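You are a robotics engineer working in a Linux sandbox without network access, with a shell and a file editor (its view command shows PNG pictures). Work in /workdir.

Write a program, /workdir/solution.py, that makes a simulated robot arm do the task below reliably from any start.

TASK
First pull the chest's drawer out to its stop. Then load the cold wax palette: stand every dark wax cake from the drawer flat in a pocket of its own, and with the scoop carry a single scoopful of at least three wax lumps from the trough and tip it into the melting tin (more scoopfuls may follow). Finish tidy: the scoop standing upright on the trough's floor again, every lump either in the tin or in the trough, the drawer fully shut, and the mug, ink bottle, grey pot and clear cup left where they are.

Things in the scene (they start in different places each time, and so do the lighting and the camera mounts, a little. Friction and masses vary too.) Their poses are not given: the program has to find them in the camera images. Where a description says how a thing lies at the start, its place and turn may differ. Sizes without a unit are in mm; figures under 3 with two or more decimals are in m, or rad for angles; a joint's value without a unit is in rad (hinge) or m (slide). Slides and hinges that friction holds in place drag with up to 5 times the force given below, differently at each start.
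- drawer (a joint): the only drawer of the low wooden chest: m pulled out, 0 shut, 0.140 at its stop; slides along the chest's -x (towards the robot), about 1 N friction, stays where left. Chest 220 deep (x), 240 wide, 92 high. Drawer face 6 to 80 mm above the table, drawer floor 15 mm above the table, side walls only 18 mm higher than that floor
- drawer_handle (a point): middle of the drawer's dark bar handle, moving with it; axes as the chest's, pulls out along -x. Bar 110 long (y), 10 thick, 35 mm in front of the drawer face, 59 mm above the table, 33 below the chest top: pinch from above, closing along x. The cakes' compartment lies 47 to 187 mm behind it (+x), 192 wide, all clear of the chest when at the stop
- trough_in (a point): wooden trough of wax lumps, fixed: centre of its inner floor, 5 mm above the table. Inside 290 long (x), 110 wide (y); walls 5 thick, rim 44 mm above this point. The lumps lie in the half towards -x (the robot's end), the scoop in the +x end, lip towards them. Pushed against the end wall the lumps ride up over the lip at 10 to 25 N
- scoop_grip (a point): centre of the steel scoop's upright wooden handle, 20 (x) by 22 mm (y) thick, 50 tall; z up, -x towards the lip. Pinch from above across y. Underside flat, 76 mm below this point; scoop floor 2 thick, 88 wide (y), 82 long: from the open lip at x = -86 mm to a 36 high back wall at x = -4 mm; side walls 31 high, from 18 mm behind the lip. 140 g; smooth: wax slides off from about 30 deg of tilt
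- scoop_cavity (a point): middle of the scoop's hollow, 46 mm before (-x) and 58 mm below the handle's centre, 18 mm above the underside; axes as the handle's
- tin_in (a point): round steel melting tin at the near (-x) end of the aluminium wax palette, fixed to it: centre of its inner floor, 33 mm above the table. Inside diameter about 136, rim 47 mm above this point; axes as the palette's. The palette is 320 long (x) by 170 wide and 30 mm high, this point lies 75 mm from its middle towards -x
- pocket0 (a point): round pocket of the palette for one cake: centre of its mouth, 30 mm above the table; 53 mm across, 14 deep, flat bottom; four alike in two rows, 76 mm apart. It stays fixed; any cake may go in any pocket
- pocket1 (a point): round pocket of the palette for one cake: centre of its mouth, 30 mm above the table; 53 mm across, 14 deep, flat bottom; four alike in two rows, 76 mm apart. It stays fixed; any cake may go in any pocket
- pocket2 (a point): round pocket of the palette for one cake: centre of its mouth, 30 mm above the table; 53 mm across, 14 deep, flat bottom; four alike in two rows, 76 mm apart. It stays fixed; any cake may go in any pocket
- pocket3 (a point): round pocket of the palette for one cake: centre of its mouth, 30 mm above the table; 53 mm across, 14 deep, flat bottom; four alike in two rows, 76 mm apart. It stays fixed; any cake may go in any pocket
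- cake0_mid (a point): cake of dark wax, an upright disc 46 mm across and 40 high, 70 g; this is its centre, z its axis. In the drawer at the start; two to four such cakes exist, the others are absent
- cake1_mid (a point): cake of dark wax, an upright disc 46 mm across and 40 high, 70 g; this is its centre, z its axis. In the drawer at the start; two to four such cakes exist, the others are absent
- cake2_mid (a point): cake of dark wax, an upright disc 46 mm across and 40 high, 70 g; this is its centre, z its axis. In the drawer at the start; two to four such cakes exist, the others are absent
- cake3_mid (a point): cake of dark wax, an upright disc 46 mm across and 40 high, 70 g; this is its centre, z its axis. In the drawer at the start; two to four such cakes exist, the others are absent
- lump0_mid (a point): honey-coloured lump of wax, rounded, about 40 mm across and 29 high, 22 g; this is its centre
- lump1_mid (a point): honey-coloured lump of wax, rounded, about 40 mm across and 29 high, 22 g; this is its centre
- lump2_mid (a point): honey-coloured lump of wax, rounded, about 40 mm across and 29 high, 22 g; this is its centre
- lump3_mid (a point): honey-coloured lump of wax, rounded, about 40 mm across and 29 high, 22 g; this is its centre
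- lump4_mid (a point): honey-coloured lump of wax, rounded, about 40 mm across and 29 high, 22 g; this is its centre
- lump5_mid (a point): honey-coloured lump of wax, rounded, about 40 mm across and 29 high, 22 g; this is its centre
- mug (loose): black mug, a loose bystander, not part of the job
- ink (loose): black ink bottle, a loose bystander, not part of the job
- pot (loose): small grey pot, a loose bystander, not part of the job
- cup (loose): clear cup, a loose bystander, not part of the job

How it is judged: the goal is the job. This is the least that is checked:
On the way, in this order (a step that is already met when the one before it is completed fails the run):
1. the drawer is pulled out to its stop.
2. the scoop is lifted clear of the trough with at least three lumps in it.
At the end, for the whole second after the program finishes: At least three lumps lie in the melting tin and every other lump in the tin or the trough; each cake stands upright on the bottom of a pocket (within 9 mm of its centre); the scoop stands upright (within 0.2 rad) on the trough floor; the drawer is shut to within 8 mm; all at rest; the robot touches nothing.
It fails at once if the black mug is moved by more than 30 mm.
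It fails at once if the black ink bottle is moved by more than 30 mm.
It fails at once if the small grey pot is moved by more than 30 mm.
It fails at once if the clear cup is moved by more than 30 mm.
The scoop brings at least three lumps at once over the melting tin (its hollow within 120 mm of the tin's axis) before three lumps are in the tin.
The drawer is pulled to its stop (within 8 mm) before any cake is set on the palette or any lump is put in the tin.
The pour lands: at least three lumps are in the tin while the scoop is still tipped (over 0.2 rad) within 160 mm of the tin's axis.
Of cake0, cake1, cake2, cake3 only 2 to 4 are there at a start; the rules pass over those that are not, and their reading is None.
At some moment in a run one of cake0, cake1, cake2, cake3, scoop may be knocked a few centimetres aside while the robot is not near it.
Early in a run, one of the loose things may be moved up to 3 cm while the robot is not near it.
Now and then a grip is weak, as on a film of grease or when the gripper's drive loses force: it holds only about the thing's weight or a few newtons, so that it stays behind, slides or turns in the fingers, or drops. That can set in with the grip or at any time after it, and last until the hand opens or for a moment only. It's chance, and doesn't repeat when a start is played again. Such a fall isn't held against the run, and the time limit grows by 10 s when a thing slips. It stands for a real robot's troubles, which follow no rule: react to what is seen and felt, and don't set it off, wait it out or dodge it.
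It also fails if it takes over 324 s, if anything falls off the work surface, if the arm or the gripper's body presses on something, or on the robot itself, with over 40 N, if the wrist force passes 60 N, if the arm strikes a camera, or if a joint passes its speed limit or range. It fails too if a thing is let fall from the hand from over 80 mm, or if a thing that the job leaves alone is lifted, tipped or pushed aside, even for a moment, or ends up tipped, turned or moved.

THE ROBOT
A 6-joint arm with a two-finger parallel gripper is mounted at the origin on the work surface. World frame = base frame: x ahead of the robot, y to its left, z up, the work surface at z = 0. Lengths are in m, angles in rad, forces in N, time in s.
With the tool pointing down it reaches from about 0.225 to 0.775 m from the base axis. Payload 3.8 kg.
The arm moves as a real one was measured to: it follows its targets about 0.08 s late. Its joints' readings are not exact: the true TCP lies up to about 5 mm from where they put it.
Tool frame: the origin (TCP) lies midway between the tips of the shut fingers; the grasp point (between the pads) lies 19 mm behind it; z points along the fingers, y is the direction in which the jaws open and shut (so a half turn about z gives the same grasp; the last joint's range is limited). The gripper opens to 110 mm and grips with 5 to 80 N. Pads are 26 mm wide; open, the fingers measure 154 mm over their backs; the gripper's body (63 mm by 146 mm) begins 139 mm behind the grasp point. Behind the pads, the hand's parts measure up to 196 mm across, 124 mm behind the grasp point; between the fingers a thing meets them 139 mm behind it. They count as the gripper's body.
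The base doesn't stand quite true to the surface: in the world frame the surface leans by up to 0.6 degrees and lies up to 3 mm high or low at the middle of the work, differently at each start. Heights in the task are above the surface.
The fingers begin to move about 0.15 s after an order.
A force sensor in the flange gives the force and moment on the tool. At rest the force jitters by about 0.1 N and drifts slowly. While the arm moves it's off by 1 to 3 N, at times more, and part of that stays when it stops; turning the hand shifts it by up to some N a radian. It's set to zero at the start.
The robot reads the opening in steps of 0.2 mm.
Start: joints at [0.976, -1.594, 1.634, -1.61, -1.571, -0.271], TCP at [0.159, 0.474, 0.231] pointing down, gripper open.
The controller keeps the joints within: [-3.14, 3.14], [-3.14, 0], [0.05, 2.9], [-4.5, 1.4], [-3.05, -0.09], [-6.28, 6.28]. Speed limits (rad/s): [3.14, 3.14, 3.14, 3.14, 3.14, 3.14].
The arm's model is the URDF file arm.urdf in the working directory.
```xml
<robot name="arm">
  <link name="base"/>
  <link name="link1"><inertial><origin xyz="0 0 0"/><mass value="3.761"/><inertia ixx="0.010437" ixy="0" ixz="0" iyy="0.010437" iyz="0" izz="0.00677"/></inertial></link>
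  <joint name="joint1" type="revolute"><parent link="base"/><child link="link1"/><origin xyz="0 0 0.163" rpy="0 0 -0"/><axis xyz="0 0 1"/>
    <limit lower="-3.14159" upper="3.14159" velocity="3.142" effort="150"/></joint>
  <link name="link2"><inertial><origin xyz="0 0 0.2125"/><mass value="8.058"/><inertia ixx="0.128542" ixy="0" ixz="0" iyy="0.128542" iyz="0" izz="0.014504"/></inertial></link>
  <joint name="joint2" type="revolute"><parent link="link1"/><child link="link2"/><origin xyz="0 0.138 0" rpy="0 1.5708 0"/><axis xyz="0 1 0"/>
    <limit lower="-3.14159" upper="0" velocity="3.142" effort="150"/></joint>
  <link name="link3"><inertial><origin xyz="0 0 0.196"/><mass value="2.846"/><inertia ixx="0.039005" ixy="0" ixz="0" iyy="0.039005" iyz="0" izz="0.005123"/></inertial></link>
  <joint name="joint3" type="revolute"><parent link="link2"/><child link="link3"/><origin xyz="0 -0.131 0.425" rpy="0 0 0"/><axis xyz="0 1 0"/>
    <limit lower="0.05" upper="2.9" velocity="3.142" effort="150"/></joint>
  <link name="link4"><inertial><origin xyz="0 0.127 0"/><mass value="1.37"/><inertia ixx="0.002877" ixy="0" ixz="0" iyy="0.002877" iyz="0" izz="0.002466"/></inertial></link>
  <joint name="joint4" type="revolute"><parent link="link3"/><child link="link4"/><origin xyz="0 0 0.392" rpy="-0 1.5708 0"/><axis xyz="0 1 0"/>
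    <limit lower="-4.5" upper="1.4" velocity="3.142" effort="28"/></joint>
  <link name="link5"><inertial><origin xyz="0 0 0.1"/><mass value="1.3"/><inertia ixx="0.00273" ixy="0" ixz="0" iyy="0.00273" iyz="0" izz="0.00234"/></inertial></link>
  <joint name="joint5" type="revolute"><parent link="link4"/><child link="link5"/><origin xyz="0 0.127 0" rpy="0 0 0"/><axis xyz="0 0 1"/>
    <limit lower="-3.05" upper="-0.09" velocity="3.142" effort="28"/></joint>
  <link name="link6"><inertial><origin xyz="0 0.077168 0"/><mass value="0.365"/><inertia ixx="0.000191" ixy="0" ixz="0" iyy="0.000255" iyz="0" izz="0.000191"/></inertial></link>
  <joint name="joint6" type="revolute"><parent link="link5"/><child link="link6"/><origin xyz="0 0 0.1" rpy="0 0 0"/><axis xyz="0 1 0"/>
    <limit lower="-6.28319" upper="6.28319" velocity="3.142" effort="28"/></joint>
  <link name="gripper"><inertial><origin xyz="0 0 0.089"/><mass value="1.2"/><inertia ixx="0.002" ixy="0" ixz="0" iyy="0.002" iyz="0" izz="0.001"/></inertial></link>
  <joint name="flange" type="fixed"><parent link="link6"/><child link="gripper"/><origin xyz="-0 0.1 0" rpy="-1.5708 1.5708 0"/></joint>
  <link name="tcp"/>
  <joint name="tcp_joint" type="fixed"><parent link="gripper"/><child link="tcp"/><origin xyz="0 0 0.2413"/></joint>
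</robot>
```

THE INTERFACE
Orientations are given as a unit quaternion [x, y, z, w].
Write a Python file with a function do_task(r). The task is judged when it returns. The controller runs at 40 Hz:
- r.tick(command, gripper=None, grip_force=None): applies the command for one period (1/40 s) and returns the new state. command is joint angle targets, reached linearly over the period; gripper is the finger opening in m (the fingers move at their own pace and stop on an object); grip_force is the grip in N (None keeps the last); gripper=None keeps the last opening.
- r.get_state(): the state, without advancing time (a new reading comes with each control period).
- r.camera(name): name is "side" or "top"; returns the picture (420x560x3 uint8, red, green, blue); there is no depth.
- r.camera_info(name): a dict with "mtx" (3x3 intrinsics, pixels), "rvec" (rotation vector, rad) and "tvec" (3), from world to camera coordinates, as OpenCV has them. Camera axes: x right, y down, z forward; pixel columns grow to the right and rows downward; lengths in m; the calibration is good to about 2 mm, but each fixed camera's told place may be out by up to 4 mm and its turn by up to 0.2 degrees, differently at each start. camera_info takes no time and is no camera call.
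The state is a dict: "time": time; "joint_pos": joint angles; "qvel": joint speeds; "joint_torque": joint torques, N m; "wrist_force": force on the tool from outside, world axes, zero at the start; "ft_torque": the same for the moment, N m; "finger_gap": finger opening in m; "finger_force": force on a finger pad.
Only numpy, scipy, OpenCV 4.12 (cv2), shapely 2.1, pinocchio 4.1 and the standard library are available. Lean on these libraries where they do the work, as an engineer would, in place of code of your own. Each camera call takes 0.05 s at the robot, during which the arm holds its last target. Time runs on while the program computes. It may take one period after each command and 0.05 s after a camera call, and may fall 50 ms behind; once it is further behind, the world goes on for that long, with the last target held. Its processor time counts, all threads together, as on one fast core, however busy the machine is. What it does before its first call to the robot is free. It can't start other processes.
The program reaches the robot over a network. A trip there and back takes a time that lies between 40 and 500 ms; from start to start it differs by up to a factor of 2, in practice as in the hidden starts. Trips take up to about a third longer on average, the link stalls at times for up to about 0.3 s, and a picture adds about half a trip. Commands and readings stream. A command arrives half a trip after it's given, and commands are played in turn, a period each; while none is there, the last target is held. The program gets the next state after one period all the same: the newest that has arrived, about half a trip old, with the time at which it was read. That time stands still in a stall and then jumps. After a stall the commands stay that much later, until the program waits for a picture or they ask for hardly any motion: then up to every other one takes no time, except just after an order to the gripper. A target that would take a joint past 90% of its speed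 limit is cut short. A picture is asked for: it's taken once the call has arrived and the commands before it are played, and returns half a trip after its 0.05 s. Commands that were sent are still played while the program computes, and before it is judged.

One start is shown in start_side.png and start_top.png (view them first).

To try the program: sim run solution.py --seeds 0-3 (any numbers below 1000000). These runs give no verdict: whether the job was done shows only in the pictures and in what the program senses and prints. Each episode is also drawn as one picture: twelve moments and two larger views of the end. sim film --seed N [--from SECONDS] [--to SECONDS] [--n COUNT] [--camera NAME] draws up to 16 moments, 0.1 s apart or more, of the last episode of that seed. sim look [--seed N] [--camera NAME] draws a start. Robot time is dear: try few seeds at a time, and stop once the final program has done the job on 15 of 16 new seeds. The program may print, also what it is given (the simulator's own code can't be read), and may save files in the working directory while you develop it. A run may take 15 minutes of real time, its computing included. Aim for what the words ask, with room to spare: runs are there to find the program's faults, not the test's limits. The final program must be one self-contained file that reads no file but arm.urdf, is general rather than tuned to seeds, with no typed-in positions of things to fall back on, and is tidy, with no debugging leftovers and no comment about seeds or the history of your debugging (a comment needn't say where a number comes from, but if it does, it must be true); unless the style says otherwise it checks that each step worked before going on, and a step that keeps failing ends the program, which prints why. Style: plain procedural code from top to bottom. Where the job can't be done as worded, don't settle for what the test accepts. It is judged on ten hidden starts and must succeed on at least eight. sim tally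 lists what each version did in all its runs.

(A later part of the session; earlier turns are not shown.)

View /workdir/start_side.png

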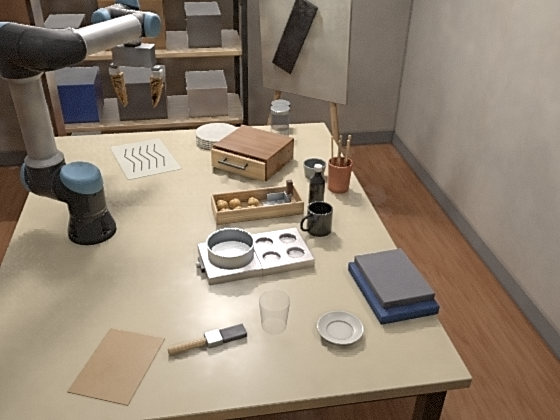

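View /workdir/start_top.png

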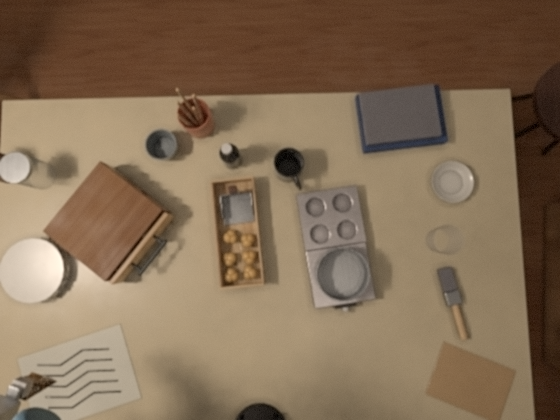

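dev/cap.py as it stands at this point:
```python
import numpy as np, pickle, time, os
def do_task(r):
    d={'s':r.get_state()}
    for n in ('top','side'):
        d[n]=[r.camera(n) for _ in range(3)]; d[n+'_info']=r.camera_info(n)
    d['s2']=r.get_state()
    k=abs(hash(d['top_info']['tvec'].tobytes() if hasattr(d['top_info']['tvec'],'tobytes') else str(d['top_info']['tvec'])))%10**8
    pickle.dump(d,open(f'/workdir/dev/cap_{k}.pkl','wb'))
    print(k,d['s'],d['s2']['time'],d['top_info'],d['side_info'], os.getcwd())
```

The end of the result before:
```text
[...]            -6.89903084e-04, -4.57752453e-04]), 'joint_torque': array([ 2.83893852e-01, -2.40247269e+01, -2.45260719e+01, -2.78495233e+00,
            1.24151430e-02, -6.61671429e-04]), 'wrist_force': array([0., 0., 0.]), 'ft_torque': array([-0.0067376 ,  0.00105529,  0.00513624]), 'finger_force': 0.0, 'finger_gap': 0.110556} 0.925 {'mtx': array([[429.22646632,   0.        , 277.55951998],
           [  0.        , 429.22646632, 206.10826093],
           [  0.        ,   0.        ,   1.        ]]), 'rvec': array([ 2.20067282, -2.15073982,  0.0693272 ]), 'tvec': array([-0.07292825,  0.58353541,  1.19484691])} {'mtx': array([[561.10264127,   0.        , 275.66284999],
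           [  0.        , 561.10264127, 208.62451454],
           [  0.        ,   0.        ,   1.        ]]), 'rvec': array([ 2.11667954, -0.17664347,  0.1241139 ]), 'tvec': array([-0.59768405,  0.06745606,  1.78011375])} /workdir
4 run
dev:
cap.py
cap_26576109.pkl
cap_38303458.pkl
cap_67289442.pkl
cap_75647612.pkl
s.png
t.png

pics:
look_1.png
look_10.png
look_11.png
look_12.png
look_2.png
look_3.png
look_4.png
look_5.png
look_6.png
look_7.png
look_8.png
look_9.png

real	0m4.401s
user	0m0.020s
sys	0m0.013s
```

```bash
cd /workdir; i=0; for k in 26576109 38303458 75647612 67289442; do mv dev/cap_$k.pkl dev/c$i.pkl; i=$((i+1)); done
sed -i 's/print(k,.*/print("KEY",k)/; s/range(3)/range(2)/' dev/cap.py
sim run dev/cap.py --seeds 4-23 | grep -E "KEY" | awk '{print $2}' > dev/keys; i=4; for k in $(cat dev/keys); do mv dev/cap_$k.pkl dev/c$i.pkl; i=$((i+1)); done; ls dev
cat > dev/lib.py <<'E'
import pickle,numpy as np,cv2
def load(i): return pickle.load(open(f'/workdir/dev/c{i}.pkl','rb'))
def proj(info,P):
    R=cv2.Rodrigues(np.array(info['rvec']))[0]; P=np.asarray(P,float)
    c=P@R.T+info['tvec']; u=c@np.array(info['mtx']).T
    return u[...,:2]/u[...,2:]
def rect(img,info,z,x0,x1,y0,y1,res):
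    xs=np.arange(x1,x0,-res); ys=np.arange(y1,y0,-res)
    X,Y=np.meshgrid(xs,ys,indexing='ij')
    u=proj(info,np.stack([X,Y,X*0+z],-1)).astype(np.float32)
    return cv2.remap(img,u[...,0],u[...,1],cv2.INTER_CUBIC)
E
python3 -c "
import sys;sys.path.insert(0,'dev')
from lib import *
d=load(0)
for n in('top','side'):
  i=d[n+'_info'];R=cv2.Rodrigues(i['rvec'])[0];print(-R.T@i['tvec'],R[2]); print(np.std(d[n][0].astype(float)-d[n][1]))
a=np.mean(d['top'],0).astype(np.uint8)[120:300,40:400];b=np.mean(d['side'],0).astype(np.uint8)[120:300,180:380]
cv2.imwrite('dev/t.png',cv2.resize(a,None,fx=5,fy=5,interpolation=cv2.INTER_CUBIC)[...,::-1])
cv2.imwrite('dev/s.png',cv2.resize(b,None,fx=6,fy=6,interpolation=cv2.INTER_CUBIC)[...,::-1])
"
```

View /workdir/dev/t.png

View /workdir/dev/s.png

```text
c0.pkl
c1.pkl
c10.pkl
c11.pkl
c12.pkl
c13.pkl
c14.pkl
c15.pkl
c16.pkl
c17.pkl
c18.pkl
c19.pkl
c2.pkl
c20.pkl
c21.pkl
c22.pkl
c23.pkl
c3.pkl
c4.pkl
c5.pkl
c6.pkl
c7.pkl
c8.pkl
c9.pkl
cap.py
keys
s.png
t.png
[ 0.49635415 -0.09063778  1.21411024] [ 0.09190838  0.0027703  -0.99576361]
2.414392619926418
[ 0.34064569 -1.58495919  1.00392397] [ 0.14780743  0.84188319 -0.51902376]
3.2529846102734608
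```

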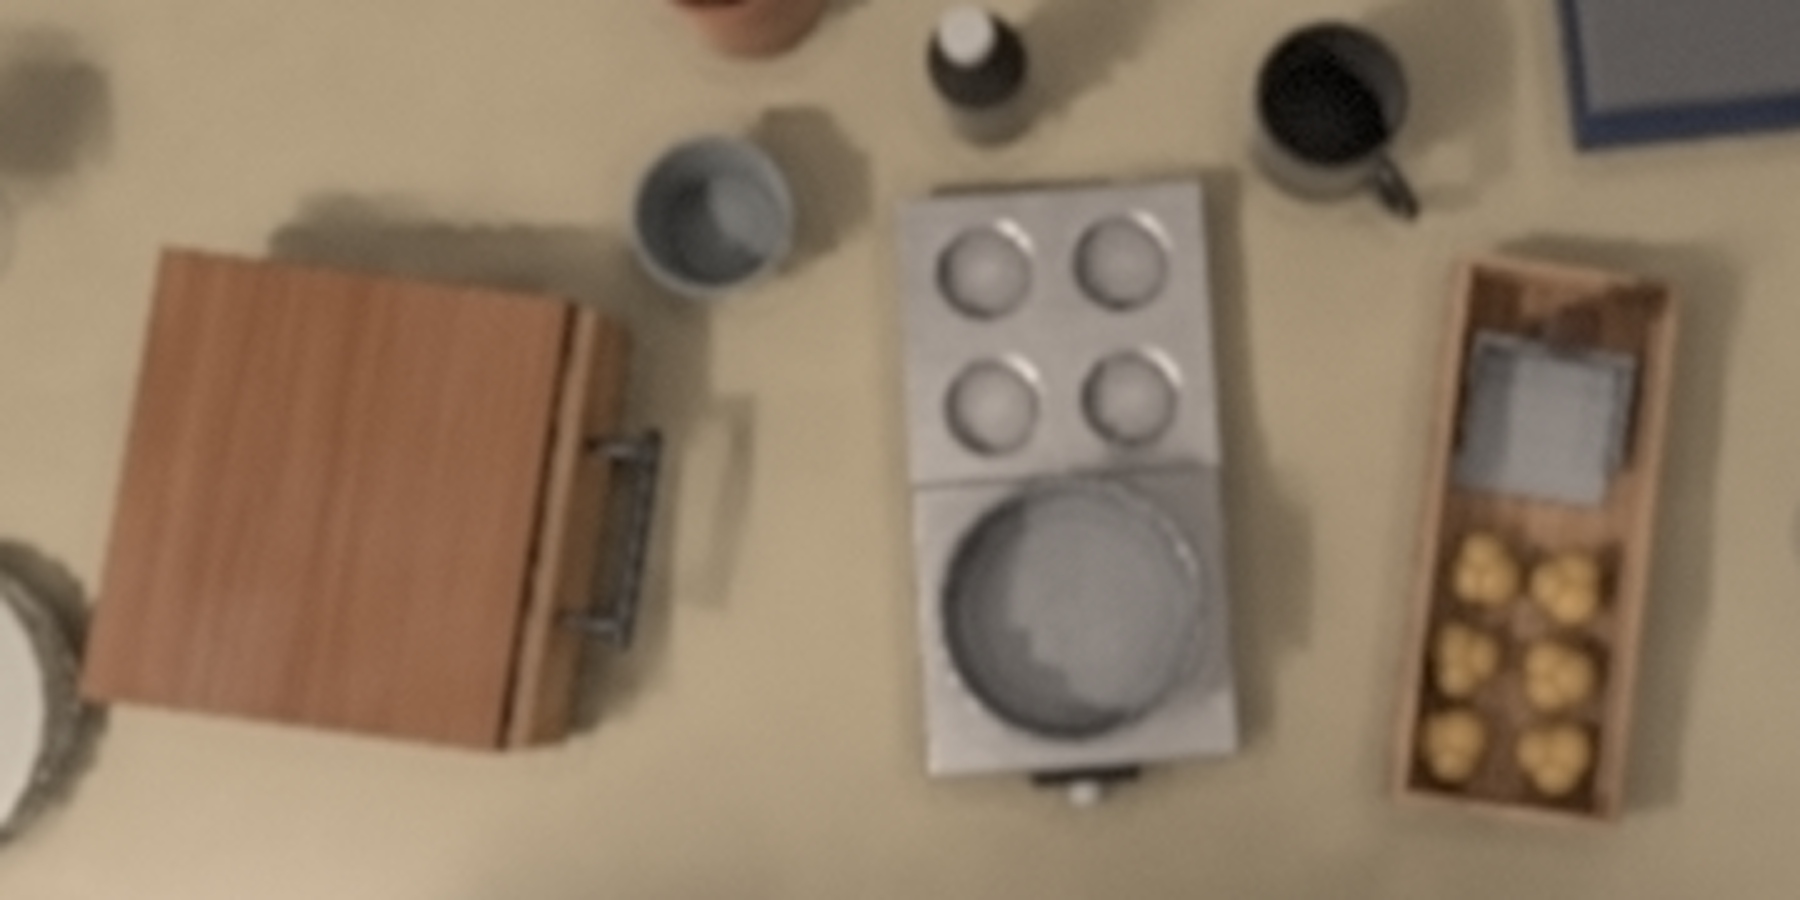

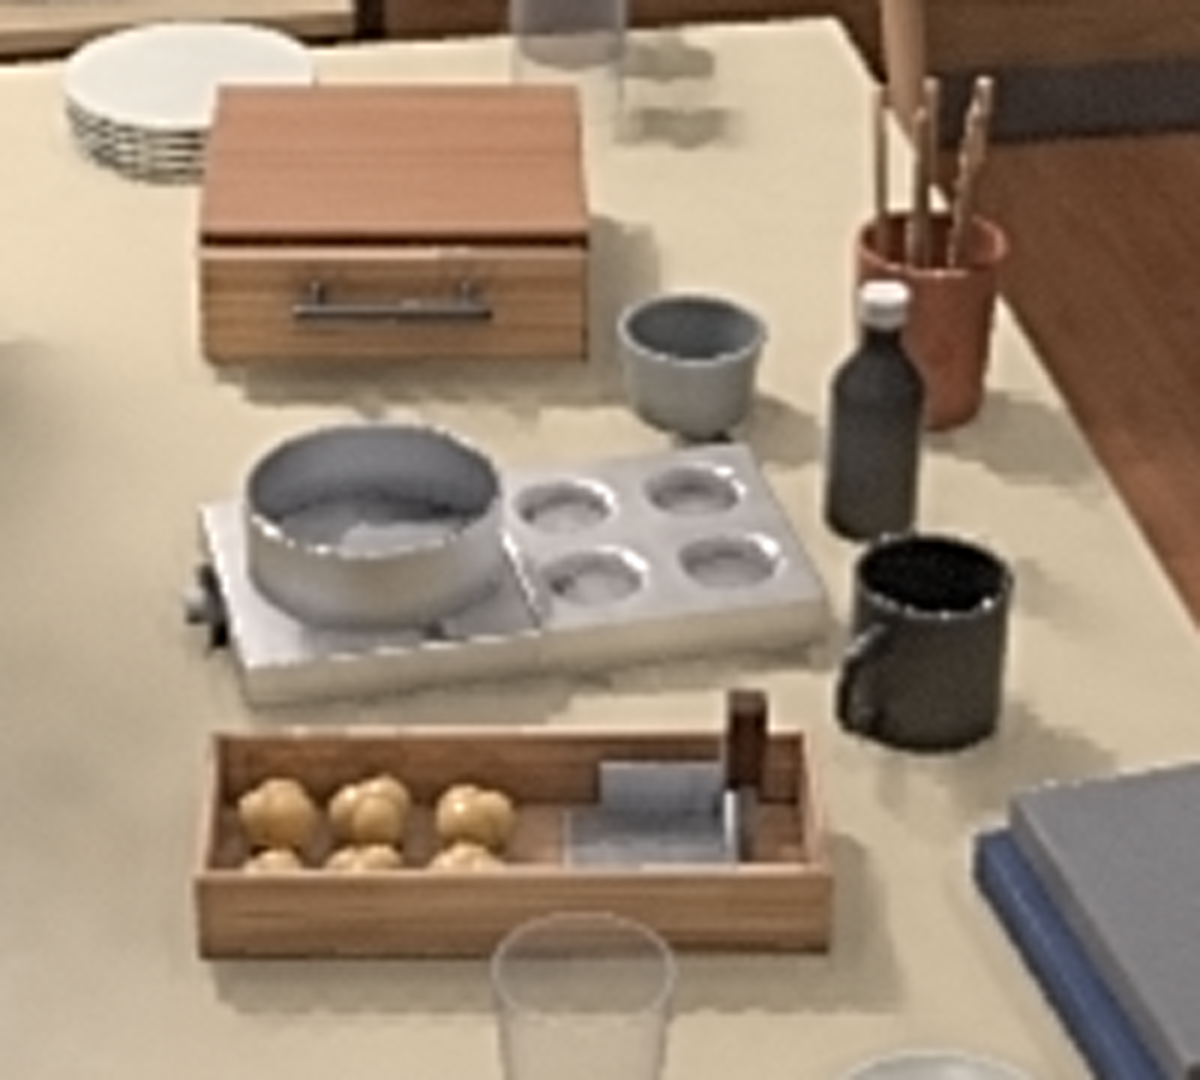

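```bash
cd /workdir; python3 -c "
import sys;sys.path.insert(0,'dev')
from lib import *
I=[]
for i in range(24):
  d=load(i); im=rect(d['top'][0],d['top_info'],0.03,0.15,0.9,-0.6,0.65,0.0025); cv2.putText(im,str(i),(5,20),0,0.7,(255,255,255),2); I.append(im)
cv2.imwrite('dev/t.png',np.vstack([np.hstack(I[j*4:j*4+4]) for j in range(6)])[...,::-1])
"
```

View /workdir/dev/t.png

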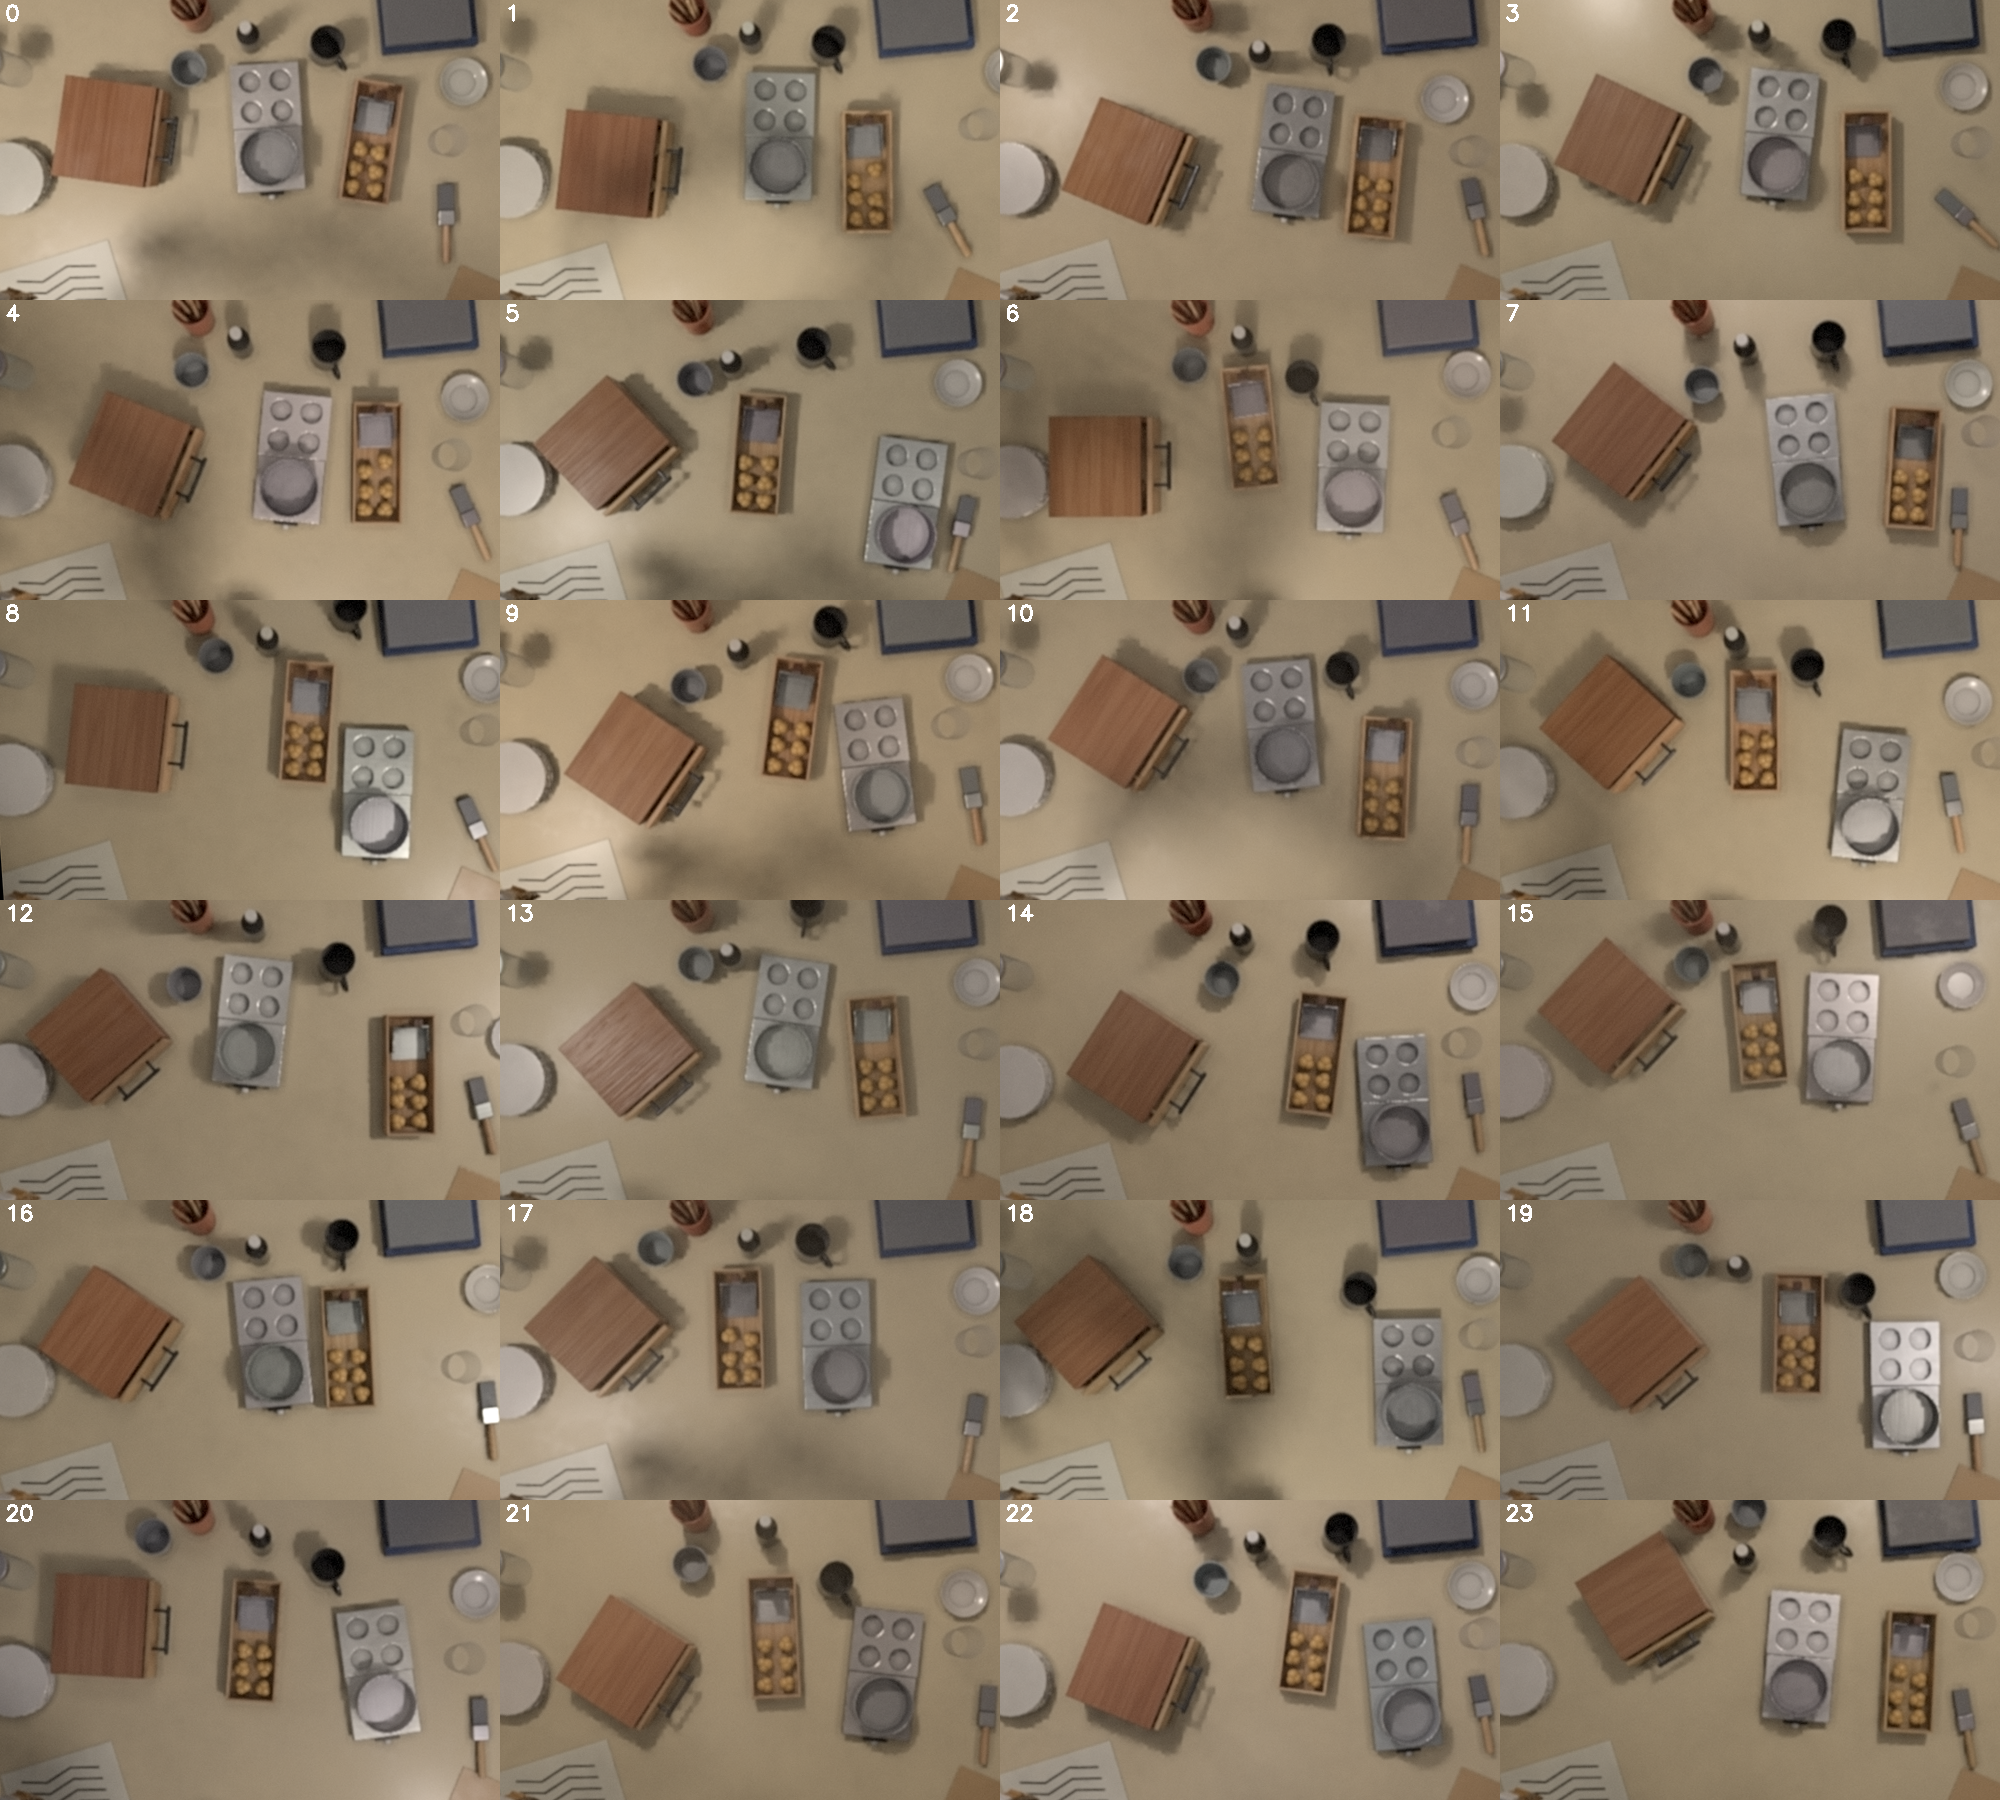

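```bash
cd /workdir; python3 -c "
import sys;sys.path.insert(0,'dev')
from lib import *
print([round(load(i)['s2']['time'],2) for i in range(4,24)])"
cat > dev/e1.py <<'E'
import numpy as np, pickle, pinocchio as pin, cv2
from scipy.spatial.transform import Rotation as Rot, Slerp
M=pin.buildModelFromUrdf('arm.urdf'); D=M.createData(); F=M.getFrameId('tcp')
def fk(q):
    pin.framesForwardKinematics(M,D,np.array(q)); T=D.oMf[F]; return T.translation.copy(),T.rotation.copy()
def ik(p,R,q):
    q=q.copy()
    for _ in range(30):
        a,B=fk(q); e=np.r_[p-a,pin.log3(R@B.T)]
        if np.abs(e).max()<1e-6: break
        J=pin.computeFrameJacobian(M,D,q,F,pin.LOCAL_WORLD_ALIGNED); q+=np.linalg.solve(J,e)
    return q
def down(yaw,tilt=0): return Rot.from_euler('ZYX',[yaw,tilt,np.pi]).as_matrix()
def do_task(r):
    q=r.get_state()['joint_pos'].copy(); log=[]; ims={}
    print(fk(q))
    def tick(qq,g=None):
        s=r.tick(qq,gripper=g); log.append(np.r_[s['time'],fk(qq)[0],fk(s['joint_pos'])[0],s['wrist_force'],s['ft_torque'],s['finger_gap'],s['finger_force']]); return s
    def move(p,R,T,g=None):
        nonlocal q
        a,B=fk(q); w=pin.log3(R@B.T); n=int(T*40)
        for i in range(1,n+1):
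            u=i/n; u=u**3*(10-15*u+6*u*u); q=ik(a+(np.array(p)-a)*u,pin.exp3(w*u)@B,q); tick(q,g)
    def wait(T,g=None):
        for _ in range(int(T*40)): s=tick(q,g)
        return s
    def snap(k): ims[k]=(r.camera('top'),r.camera('side'),fk(q))
    move([0.33,0.1,0.25],down(np.pi),2.0)
    move([0.33,0.1,0.1],down(np.pi),1.0,0.0); s=wait(0.8); snap('a')
    move([0.33,0.1,0.012],down(np.pi),1.0); s=wait(0.5); f0=s['wrist_force']; z=0.012
    while z>-0.015:
        z-=0.004/40; q=ik(np.array([0.33,0.1,z]),down(np.pi),q); s=tick(q)
        if s['wrist_force'][2]-f0[2]>15: break
    wait(0.5)
    move([0.33,0.1,0.3],down(np.pi),1.2)
    move([0.4,-0.3,0.3],down(np.pi*1.2),1.5)
    move([0.4,-0.55,0.42],down(np.pi*1.5),1.5); wait(.3); snap('closed')
    wait(1,0.05); snap('50'); wait(1,0.11); snap('open')
    move([0.4,-0.55,0.42],down(np.pi),1.2,0.0); wait(.3); snap('edge')
    pickle.dump((np.array(log),ims,r.camera_info('top'),r.camera_info('side')),open('dev/e1.pkl','wb'))
E
sim run dev/e1.py --seeds 0
```

```text
[0.58, 0.79, 0.55, 0.6, 0.59, 0.62, 0.54, 0.59, 0.71, 0.57, 0.57, 0.69, 0.59, 0.56, 0.7, 0.54, 0.81, 0.76, 0.69, 0.72]
seed 0: stopped at 13.59 s: the force at the wrist passed 60 N (13.59 s)
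  peaks (forces smoothed over 0.04 s; joint_speed as a share of its limit): {'wrist_N': 126.51, 'joint_speed': 0.9}
  printed:
    (array([0.15907454, 0.47401331, 0.23109923]), array([[-3.18167583e-01, -9.48034487e-01, -2.49974120e-06],
           [-9.48034487e-01,  3.18167583e-01, -3.93222673e-06],
           [ 4.52322316e-06,  1.11873379e-06, -1.00000000e+00]]))
seed 0 drawn, picture: /workdir/pics/film_25_0.png
1 run
```

View /workdir/pics/film_25_0.png

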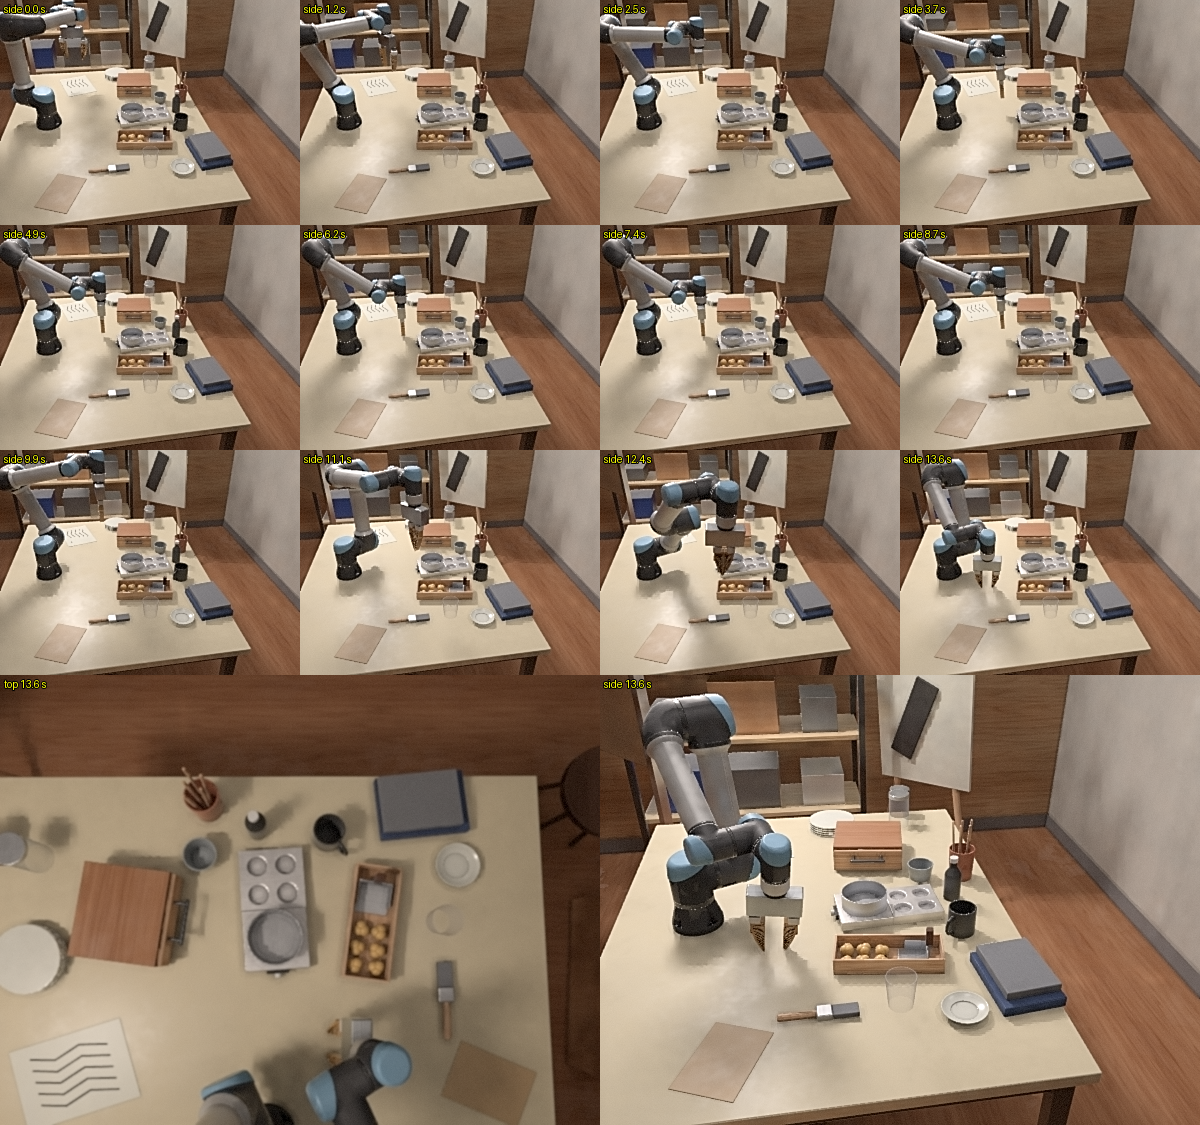

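```bash
cd /workdir; sed -i 's/0.4,-0.55,0.42/0.35,-0.5,0.25/g' dev/e1.py; sim run dev/e1.py --seeds 0; python3 -c "
import pickle,numpy as np,cv2,sys
sys.path.insert(0,'dev')
from lib import *
np.set_printoptions(precision=4,suppress=True,linewidth=200)
L,ims,ti,si=pickle.load(open('dev/e1.pkl','rb'))
i=np.argmax(L[:,9]); print(L[i-40:i+22:2])
print(L[0:220:6])
o=[]
for k in ('closed','50','open','edge'):
  u=proj(si,ims[k][2][0]).astype(int); im=cv2.resize(ims[k][1][u[1]-110:u[1]+20,u[0]-45:u[0]+45],None,fx=5,fy=5,interpolation=cv2.INTER_CUBIC); o.append(im)
cv2.imwrite('dev/t.png',np.hstack(o)[...,::-1])
"
```

View /workdir/dev/t.png

```text
seed 0: ran (18.78 s)
  peaks (forces smoothed over 0.04 s; joint_speed as a share of its limit): {'wrist_N': 25.95, 'joint_speed': 0.77}
  printed:
    (array([0.15907454, 0.47401331, 0.23109923]), array([[-3.18167583e-01, -9.48034487e-01, -2.49974120e-06],
           [-9.48034487e-01,  3.18167583e-01, -3.93222673e-06],
           [ 4.52322316e-06,  1.11873379e-06, -1.00000000e+00]]))
seed 0 drawn, picture: /workdir/pics/film_26_0.png
1 run
[[ 6.8833  0.33    0.1     0.0068  0.33    0.1     0.0074  5.1668 -5.0924  0.0622 -0.1823 -0.1961  0.0645  0.0005  0.    ]
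 [ 6.9333  0.33    0.1     0.0066  0.33    0.1     0.0072  5.2142 -5.0969  0.3714 -0.1852 -0.1869  0.0631  0.0005  0.    ]
 [ 6.9833  0.33    0.1     0.0064  0.33    0.1     0.007   4.9851 -5.1454  0.2497 -0.1764 -0.1859  0.0535  0.0005  0.    ]
 [ 7.0333  0.33    0.1     0.0062  0.33    0.1     0.0068  5.2506 -5.7254 -0.0678 -0.1874 -0.1827  0.0566  0.0005  0.    ]
 [ 7.0833  0.33    0.1     0.006   0.33    0.1     0.0066  5.2844 -5.3375 -0.0861 -0.1908 -0.1786  0.0629  0.0005  0.    ]
 [ 7.1333  0.33    0.1     0.0058  0.33    0.1     0.0064  4.8021 -5.1733  0.2058 -0.1823 -0.1713  0.0618  0.0005  0.    ]
 [ 7.1833  0.33    0.1     0.0056  0.33    0.1     0.0062  4.8733 -5.0303  0.2895 -0.1815 -0.1859  0.0584  0.0005  0.    ]
 [ 7.2333  0.33    0.1     0.0054  0.33    0.1     0.006   5.3074 -4.9532  0.0988 -0.1768 -0.1823  0.0714  0.0005  0.    ]
 [ 7.2833  0.33    0.1     0.0052  0.33    0.1     0.0058  5.5374 -5.0697  0.1148 -0.1756 -0.1922  0.0629  0.0005  0.    ]
 [ 7.3333  0.33    0.1     0.005   0.33    0.1     0.0056  5.2303 -5.3671 -0.1205 -0.184  -0.1872  0.0671  0.0005  0.0339]
 [ 7.3833  0.33    0.1     0.0048  0.33    0.1     0.0054  5.2068 -5.6506  1.6183 -0.1806 -0.0989  0.0683  0.0005  0.7838]
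 [ 7.4333  0.33    0.1     0.0046  0.3301  0.1     0.0052  4.4604 -5.5266  3.5362 -0.177   0.1447  0.0672  0.0005  1.7766]
 [ 7.4833  0.33    0.1     0.0044  0.3301  0.1     0.0051  3.894  -5.3759  5.7068 -0.1681  0.4173  0.0642  0.0005  2.9412]
 [ 7.5333  0.33    0.1     0.0042  0.3302  0.1     0.0049  3.0402 -5.2144  8.3059 -0.136   0.7085  0.0624  0.0005  4.1713]
 [ 7.5833  0.33    0.1     0.004   0.3302  0.1     0.0048  2.2901 -5.1832 10.9417 -0.1075  1.0269  0.0693  0.0005  5.4771]
 [ 7.6333  0.33    0.1     0.0038  0.3303  0.1     0.0047  1.1383 -5.086  13.695  -0.1062  1.3651  0.0661  0.0005  6.8412]
 [ 7.6833  0.33    0.1     0.0036  0.3303  0.1     0.0045 -0.0609 -5.0185 16.573  -0.0738  1.732   0.0655  0.0005  8.2768]
 [ 7.7333  0.33    0.1     0.0036  0.3304  0.1     0.0044 -0.9583 -4.6585 19.5228 -0.0452  2.124   0.063   0.0005  9.7844]
 [ 7.7833  0.33    0.1     0.0036  0.3304  0.1     0.0043 -2.0123 -4.5522 22.1456 -0.0303  2.5303  0.0566  0.0005 11.3422]
 [ 7.8333  0.33    0.1     0.0036  0.3304  0.1     0.0042 -2.9881 -4.6959 24.3571 -0.0318  2.7767  0.0725  0.0005 12.1648]
 [ 7.8833  0.33    0.1     0.0036  0.3304  0.1     0.0042 -3.0873 -5.0344 24.4753 -0.025   2.8369  0.0592  0.0005 12.2435]
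 [ 7.9333  0.33    0.1     0.0036  0.3304  0.1     0.0042 -2.8492 -4.6721 24.2077 -0.0275  2.8404  0.0511  0.0005 12.2054]
 [ 7.9833  0.33    0.1     0.0036  0.3304  0.1     0.0042 -2.8895 -4.7664 24.0598 -0.0229  2.846   0.0586  0.0005 12.1759]
 [ 8.0333  0.33    0.1     0.0036  0.3304  0.1     0.0042 -3.1632 -4.8801 24.2088 -0.0445  2.846   0.0638  0.0005 12.1625]
 [ 8.0833  0.33    0.1     0.0036  0.3304  0.1     0.0042 -2.811  -4.7334 24.151  -0.0377  2.8339  0.0607  0.0005 12.1571]
 [ 8.1333  0.33    0.1     0.0036  0.3304  0.1     0.0042 -2.8084 -4.7665 23.9099 -0.0235  2.8336  0.0547  0.0005 12.1553]
 [ 8.1833  0.33    0.1     0.0036  0.3304  0.1     0.0042 -2.8986 -4.8456 24.222  -0.0319  2.8408  0.0594  0.0005 12.1535]
 [ 8.2333  0.33    0.1     0.0038  0.3304  0.1     0.0042 -2.8137 -4.6754 24.3111 -0.0298  2.8297  0.059   0.0005 12.153 ]
 [ 8.2833  0.33    0.1     0.0051  0.3304  0.1     0.0042 -3.0679 -4.7336 24.1186 -0.0391  2.8275  0.0665  0.0005 12.151 ]
 [ 8.3333  0.33    0.1     0.0084  0.3304  0.1     0.0043 -2.3475 -5.1918 22.9279 -0.0469  2.6644  0.0604  0.0005 11.5665]
 [ 8.3833  0.33    0.1     0.0141  0.3303  0.1     0.0047  0.4983 -4.9348 12.7672 -0.0772  1.5127  0.0703  0.0005  6.6296]]
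[[ 0.      0.1591  0.474   0.2311  0.1591  0.474   0.2311  0.      0.      0.     -0.0001 -0.0007  0.0004  0.1106  0.    ]
 [ 0.1417  0.1601  0.4718  0.2312  0.1591  0.4739  0.2311  0.1189  0.327   0.0464  0.0237  0.0128  0.0073  0.1106  0.    ]
 [ 0.2917  0.1647  0.4616  0.2317  0.1603  0.4713  0.2312 -0.3387 -0.0047 -0.4651  0.0974  0.0639  0.0007  0.1106  0.    ]
 [ 0.4417  0.1746  0.4401  0.2328  0.1653  0.4604  0.2317 -0.5522  0.8673  0.008   0.1665  0.0738  0.0074  0.1106  0.    ]
 [ 0.5917  0.1898  0.4067  0.2345  0.1755  0.4381  0.2329 -0.8525  1.5948 -1.41    0.162   0.0488 -0.0015  0.1106  0.    ]
 [ 0.7417  0.2097  0.3633  0.2367  0.1911  0.4041  0.2346 -0.8334  0.2033 -0.437   0.1263  0.0168  0.0116  0.1106  0.    ]
 [ 0.8917  0.2326  0.3132  0.2392  0.2112  0.3603  0.2369  1.4927 -0.4485 -1.8288  0.0869 -0.0297  0.0179  0.1106  0.    ]
 [ 1.0417  0.2565  0.2608  0.2419  0.2342  0.3101  0.2395  2.8987 -0.2759  0.3706  0.0054 -0.0807  0.0127  0.1106  0.    ]
 [ 1.1917  0.2794  0.2107  0.2444  0.2582  0.2579  0.2421  4.2665 -2.2199 -0.3952 -0.0938 -0.1498  0.0372  0.1106  0.    ]
 [ 1.3417  0.2992  0.1673  0.2466  0.2808  0.2082  0.2446  4.1452 -3.2132 -1.5309 -0.2154 -0.1805  0.0408  0.1106  0.    ]
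 [ 1.4917  0.3145  0.134   0.2483  0.3003  0.1654  0.2468  5.7157 -4.0584 -0.1415 -0.26   -0.2387  0.0442  0.1106  0.    ]
 [ 1.6417  0.3243  0.1124  0.2494  0.3152  0.1326  0.2484  6.398  -5.4466  1.1524 -0.3064 -0.2676  0.0614  0.1106  0.    ]
 [ 1.7917  0.329   0.1022  0.2499  0.3247  0.1117  0.2494  5.0316 -5.4561 -0.5631 -0.3058 -0.2434  0.0639  0.1106  0.    ]
 [ 1.9417  0.33    0.1     0.25    0.3291  0.102   0.2499  6.1324 -5.5607 -0.4773 -0.2583 -0.2342  0.0534  0.1106  0.    ]
 [ 2.0917  0.33    0.1     0.2476  0.33    0.1     0.25    5.3373 -5.1426 -0.9385 -0.1791 -0.1938  0.0597  0.1106  0.    ]
 [ 2.2417  0.33    0.1     0.2303  0.3302  0.1     0.2467  5.0679 -5.525   1.2293 -0.1783 -0.1812  0.0645  0.1014  0.    ]
 [ 2.3917  0.33    0.1     0.1958  0.3303  0.1     0.2283  5.0164 -6.0213  0.7146 -0.1934 -0.179   0.0706  0.0445  0.    ]
 [ 2.5417  0.33    0.1     0.1542  0.3303  0.1     0.1933  4.1139 -5.7386  0.6404 -0.192  -0.1952  0.0614  0.003   0.    ]
 [ 2.6917  0.33    0.1     0.1197  0.3301  0.1     0.152   4.747  -5.8864 -0.6716 -0.2177 -0.1795  0.0597  0.0005  0.    ]
 [ 2.8417  0.33    0.1     0.1024  0.3298  0.1     0.1185  5.3089 -6.0116 -1.2535 -0.2061 -0.1947  0.0568  0.0005  0.    ]
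 [ 2.9917  0.33    0.1     0.1     0.3297  0.1     0.1022  5.2121 -5.7545 -1.0875 -0.188  -0.1902  0.06    0.0005  0.    ]
 [ 3.1417  0.33    0.1     0.1     0.3299  0.1     0.1     6.125  -5.6641 -0.3523 -0.1908 -0.2195  0.0682  0.0005  0.    ]
 [ 3.2917  0.33    0.1     0.1     0.33    0.1     0.1     5.8244 -5.5764 -0.2582 -0.1905 -0.22    0.0795  0.0005  0.    ]
 [ 3.4417  0.33    0.1     0.1     0.33    0.1     0.1     6.0649 -5.5723 -0.2395 -0.2043 -0.2094  0.0679  0.0005  0.    ]
 [ 3.5917  0.33    0.1     0.1     0.33    0.1     0.1     5.8949 -5.5302 -0.2343 -0.197  -0.215   0.0656  0.0005  0.    ]
 [ 3.7417  0.33    0.1     0.1     0.33    0.1     0.1     5.7991 -5.8027 -0.1308 -0.2067 -0.2143  0.0704  0.0005  0.    ]
 [ 4.2083  0.33    0.1     0.0986  0.33    0.1     0.1     5.893  -5.7187 -0.1997 -0.1925 -0.2112  0.0733  0.0005  0.    ]
 [ 4.3583  0.33    0.1     0.0884  0.3301  0.1     0.098   5.3186 -5.8006 -0.2522 -0.2046 -0.1735  0.0646  0.0005  0.    ]
 [ 4.5083  0.33    0.1     0.0682  0.3302  0.1     0.0873  5.5147 -6.0067  0.7768 -0.2169 -0.1847  0.0661  0.0005  0.    ]
 [ 4.6583  0.33    0.1     0.0438  0.3302  0.1     0.0667  5.5801 -6.0942  0.1747 -0.1866 -0.1811  0.0624  0.0005  0.    ]
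 [ 4.8083  0.33    0.1     0.0236  0.33    0.1     0.0425  5.1315 -6.237  -0.2426 -0.196  -0.1957  0.0631  0.0005  0.    ]
 [ 4.9583  0.33    0.1     0.0134  0.3298  0.1     0.0229  5.0948 -5.6223 -0.7065 -0.1937 -0.1744  0.0634  0.0005  0.    ]
 [ 5.1083  0.33    0.1     0.012   0.3298  0.1     0.0133  4.7476 -5.8874 -0.4769 -0.2012 -0.1853  0.0678  0.0005  0.    ]
 [ 5.2583  0.33    0.1     0.012   0.3299  0.1     0.012   4.989  -6.1536  0.5598 -0.2254 -0.1705  0.0548  0.0005  0.    ]
 [ 5.4083  0.33    0.1     0.012   0.33    0.1     0.012   4.9645 -5.8184  0.4168 -0.204  -0.1803  0.0558  0.0005  0.    ]
 [ 5.5583  0.33    0.1     0.012   0.33    0.1     0.012   5.0892 -6.0304  0.5139 -0.212  -0.1736  0.0631  0.0005  0.    ]
 [ 5.7083  0.33    0.1     0.0115  0.33    0.1     0.012   5.1512 -6.0946  0.5777 -0.2108 -0.1808  0.0635  0.0005  0.    ]]
```

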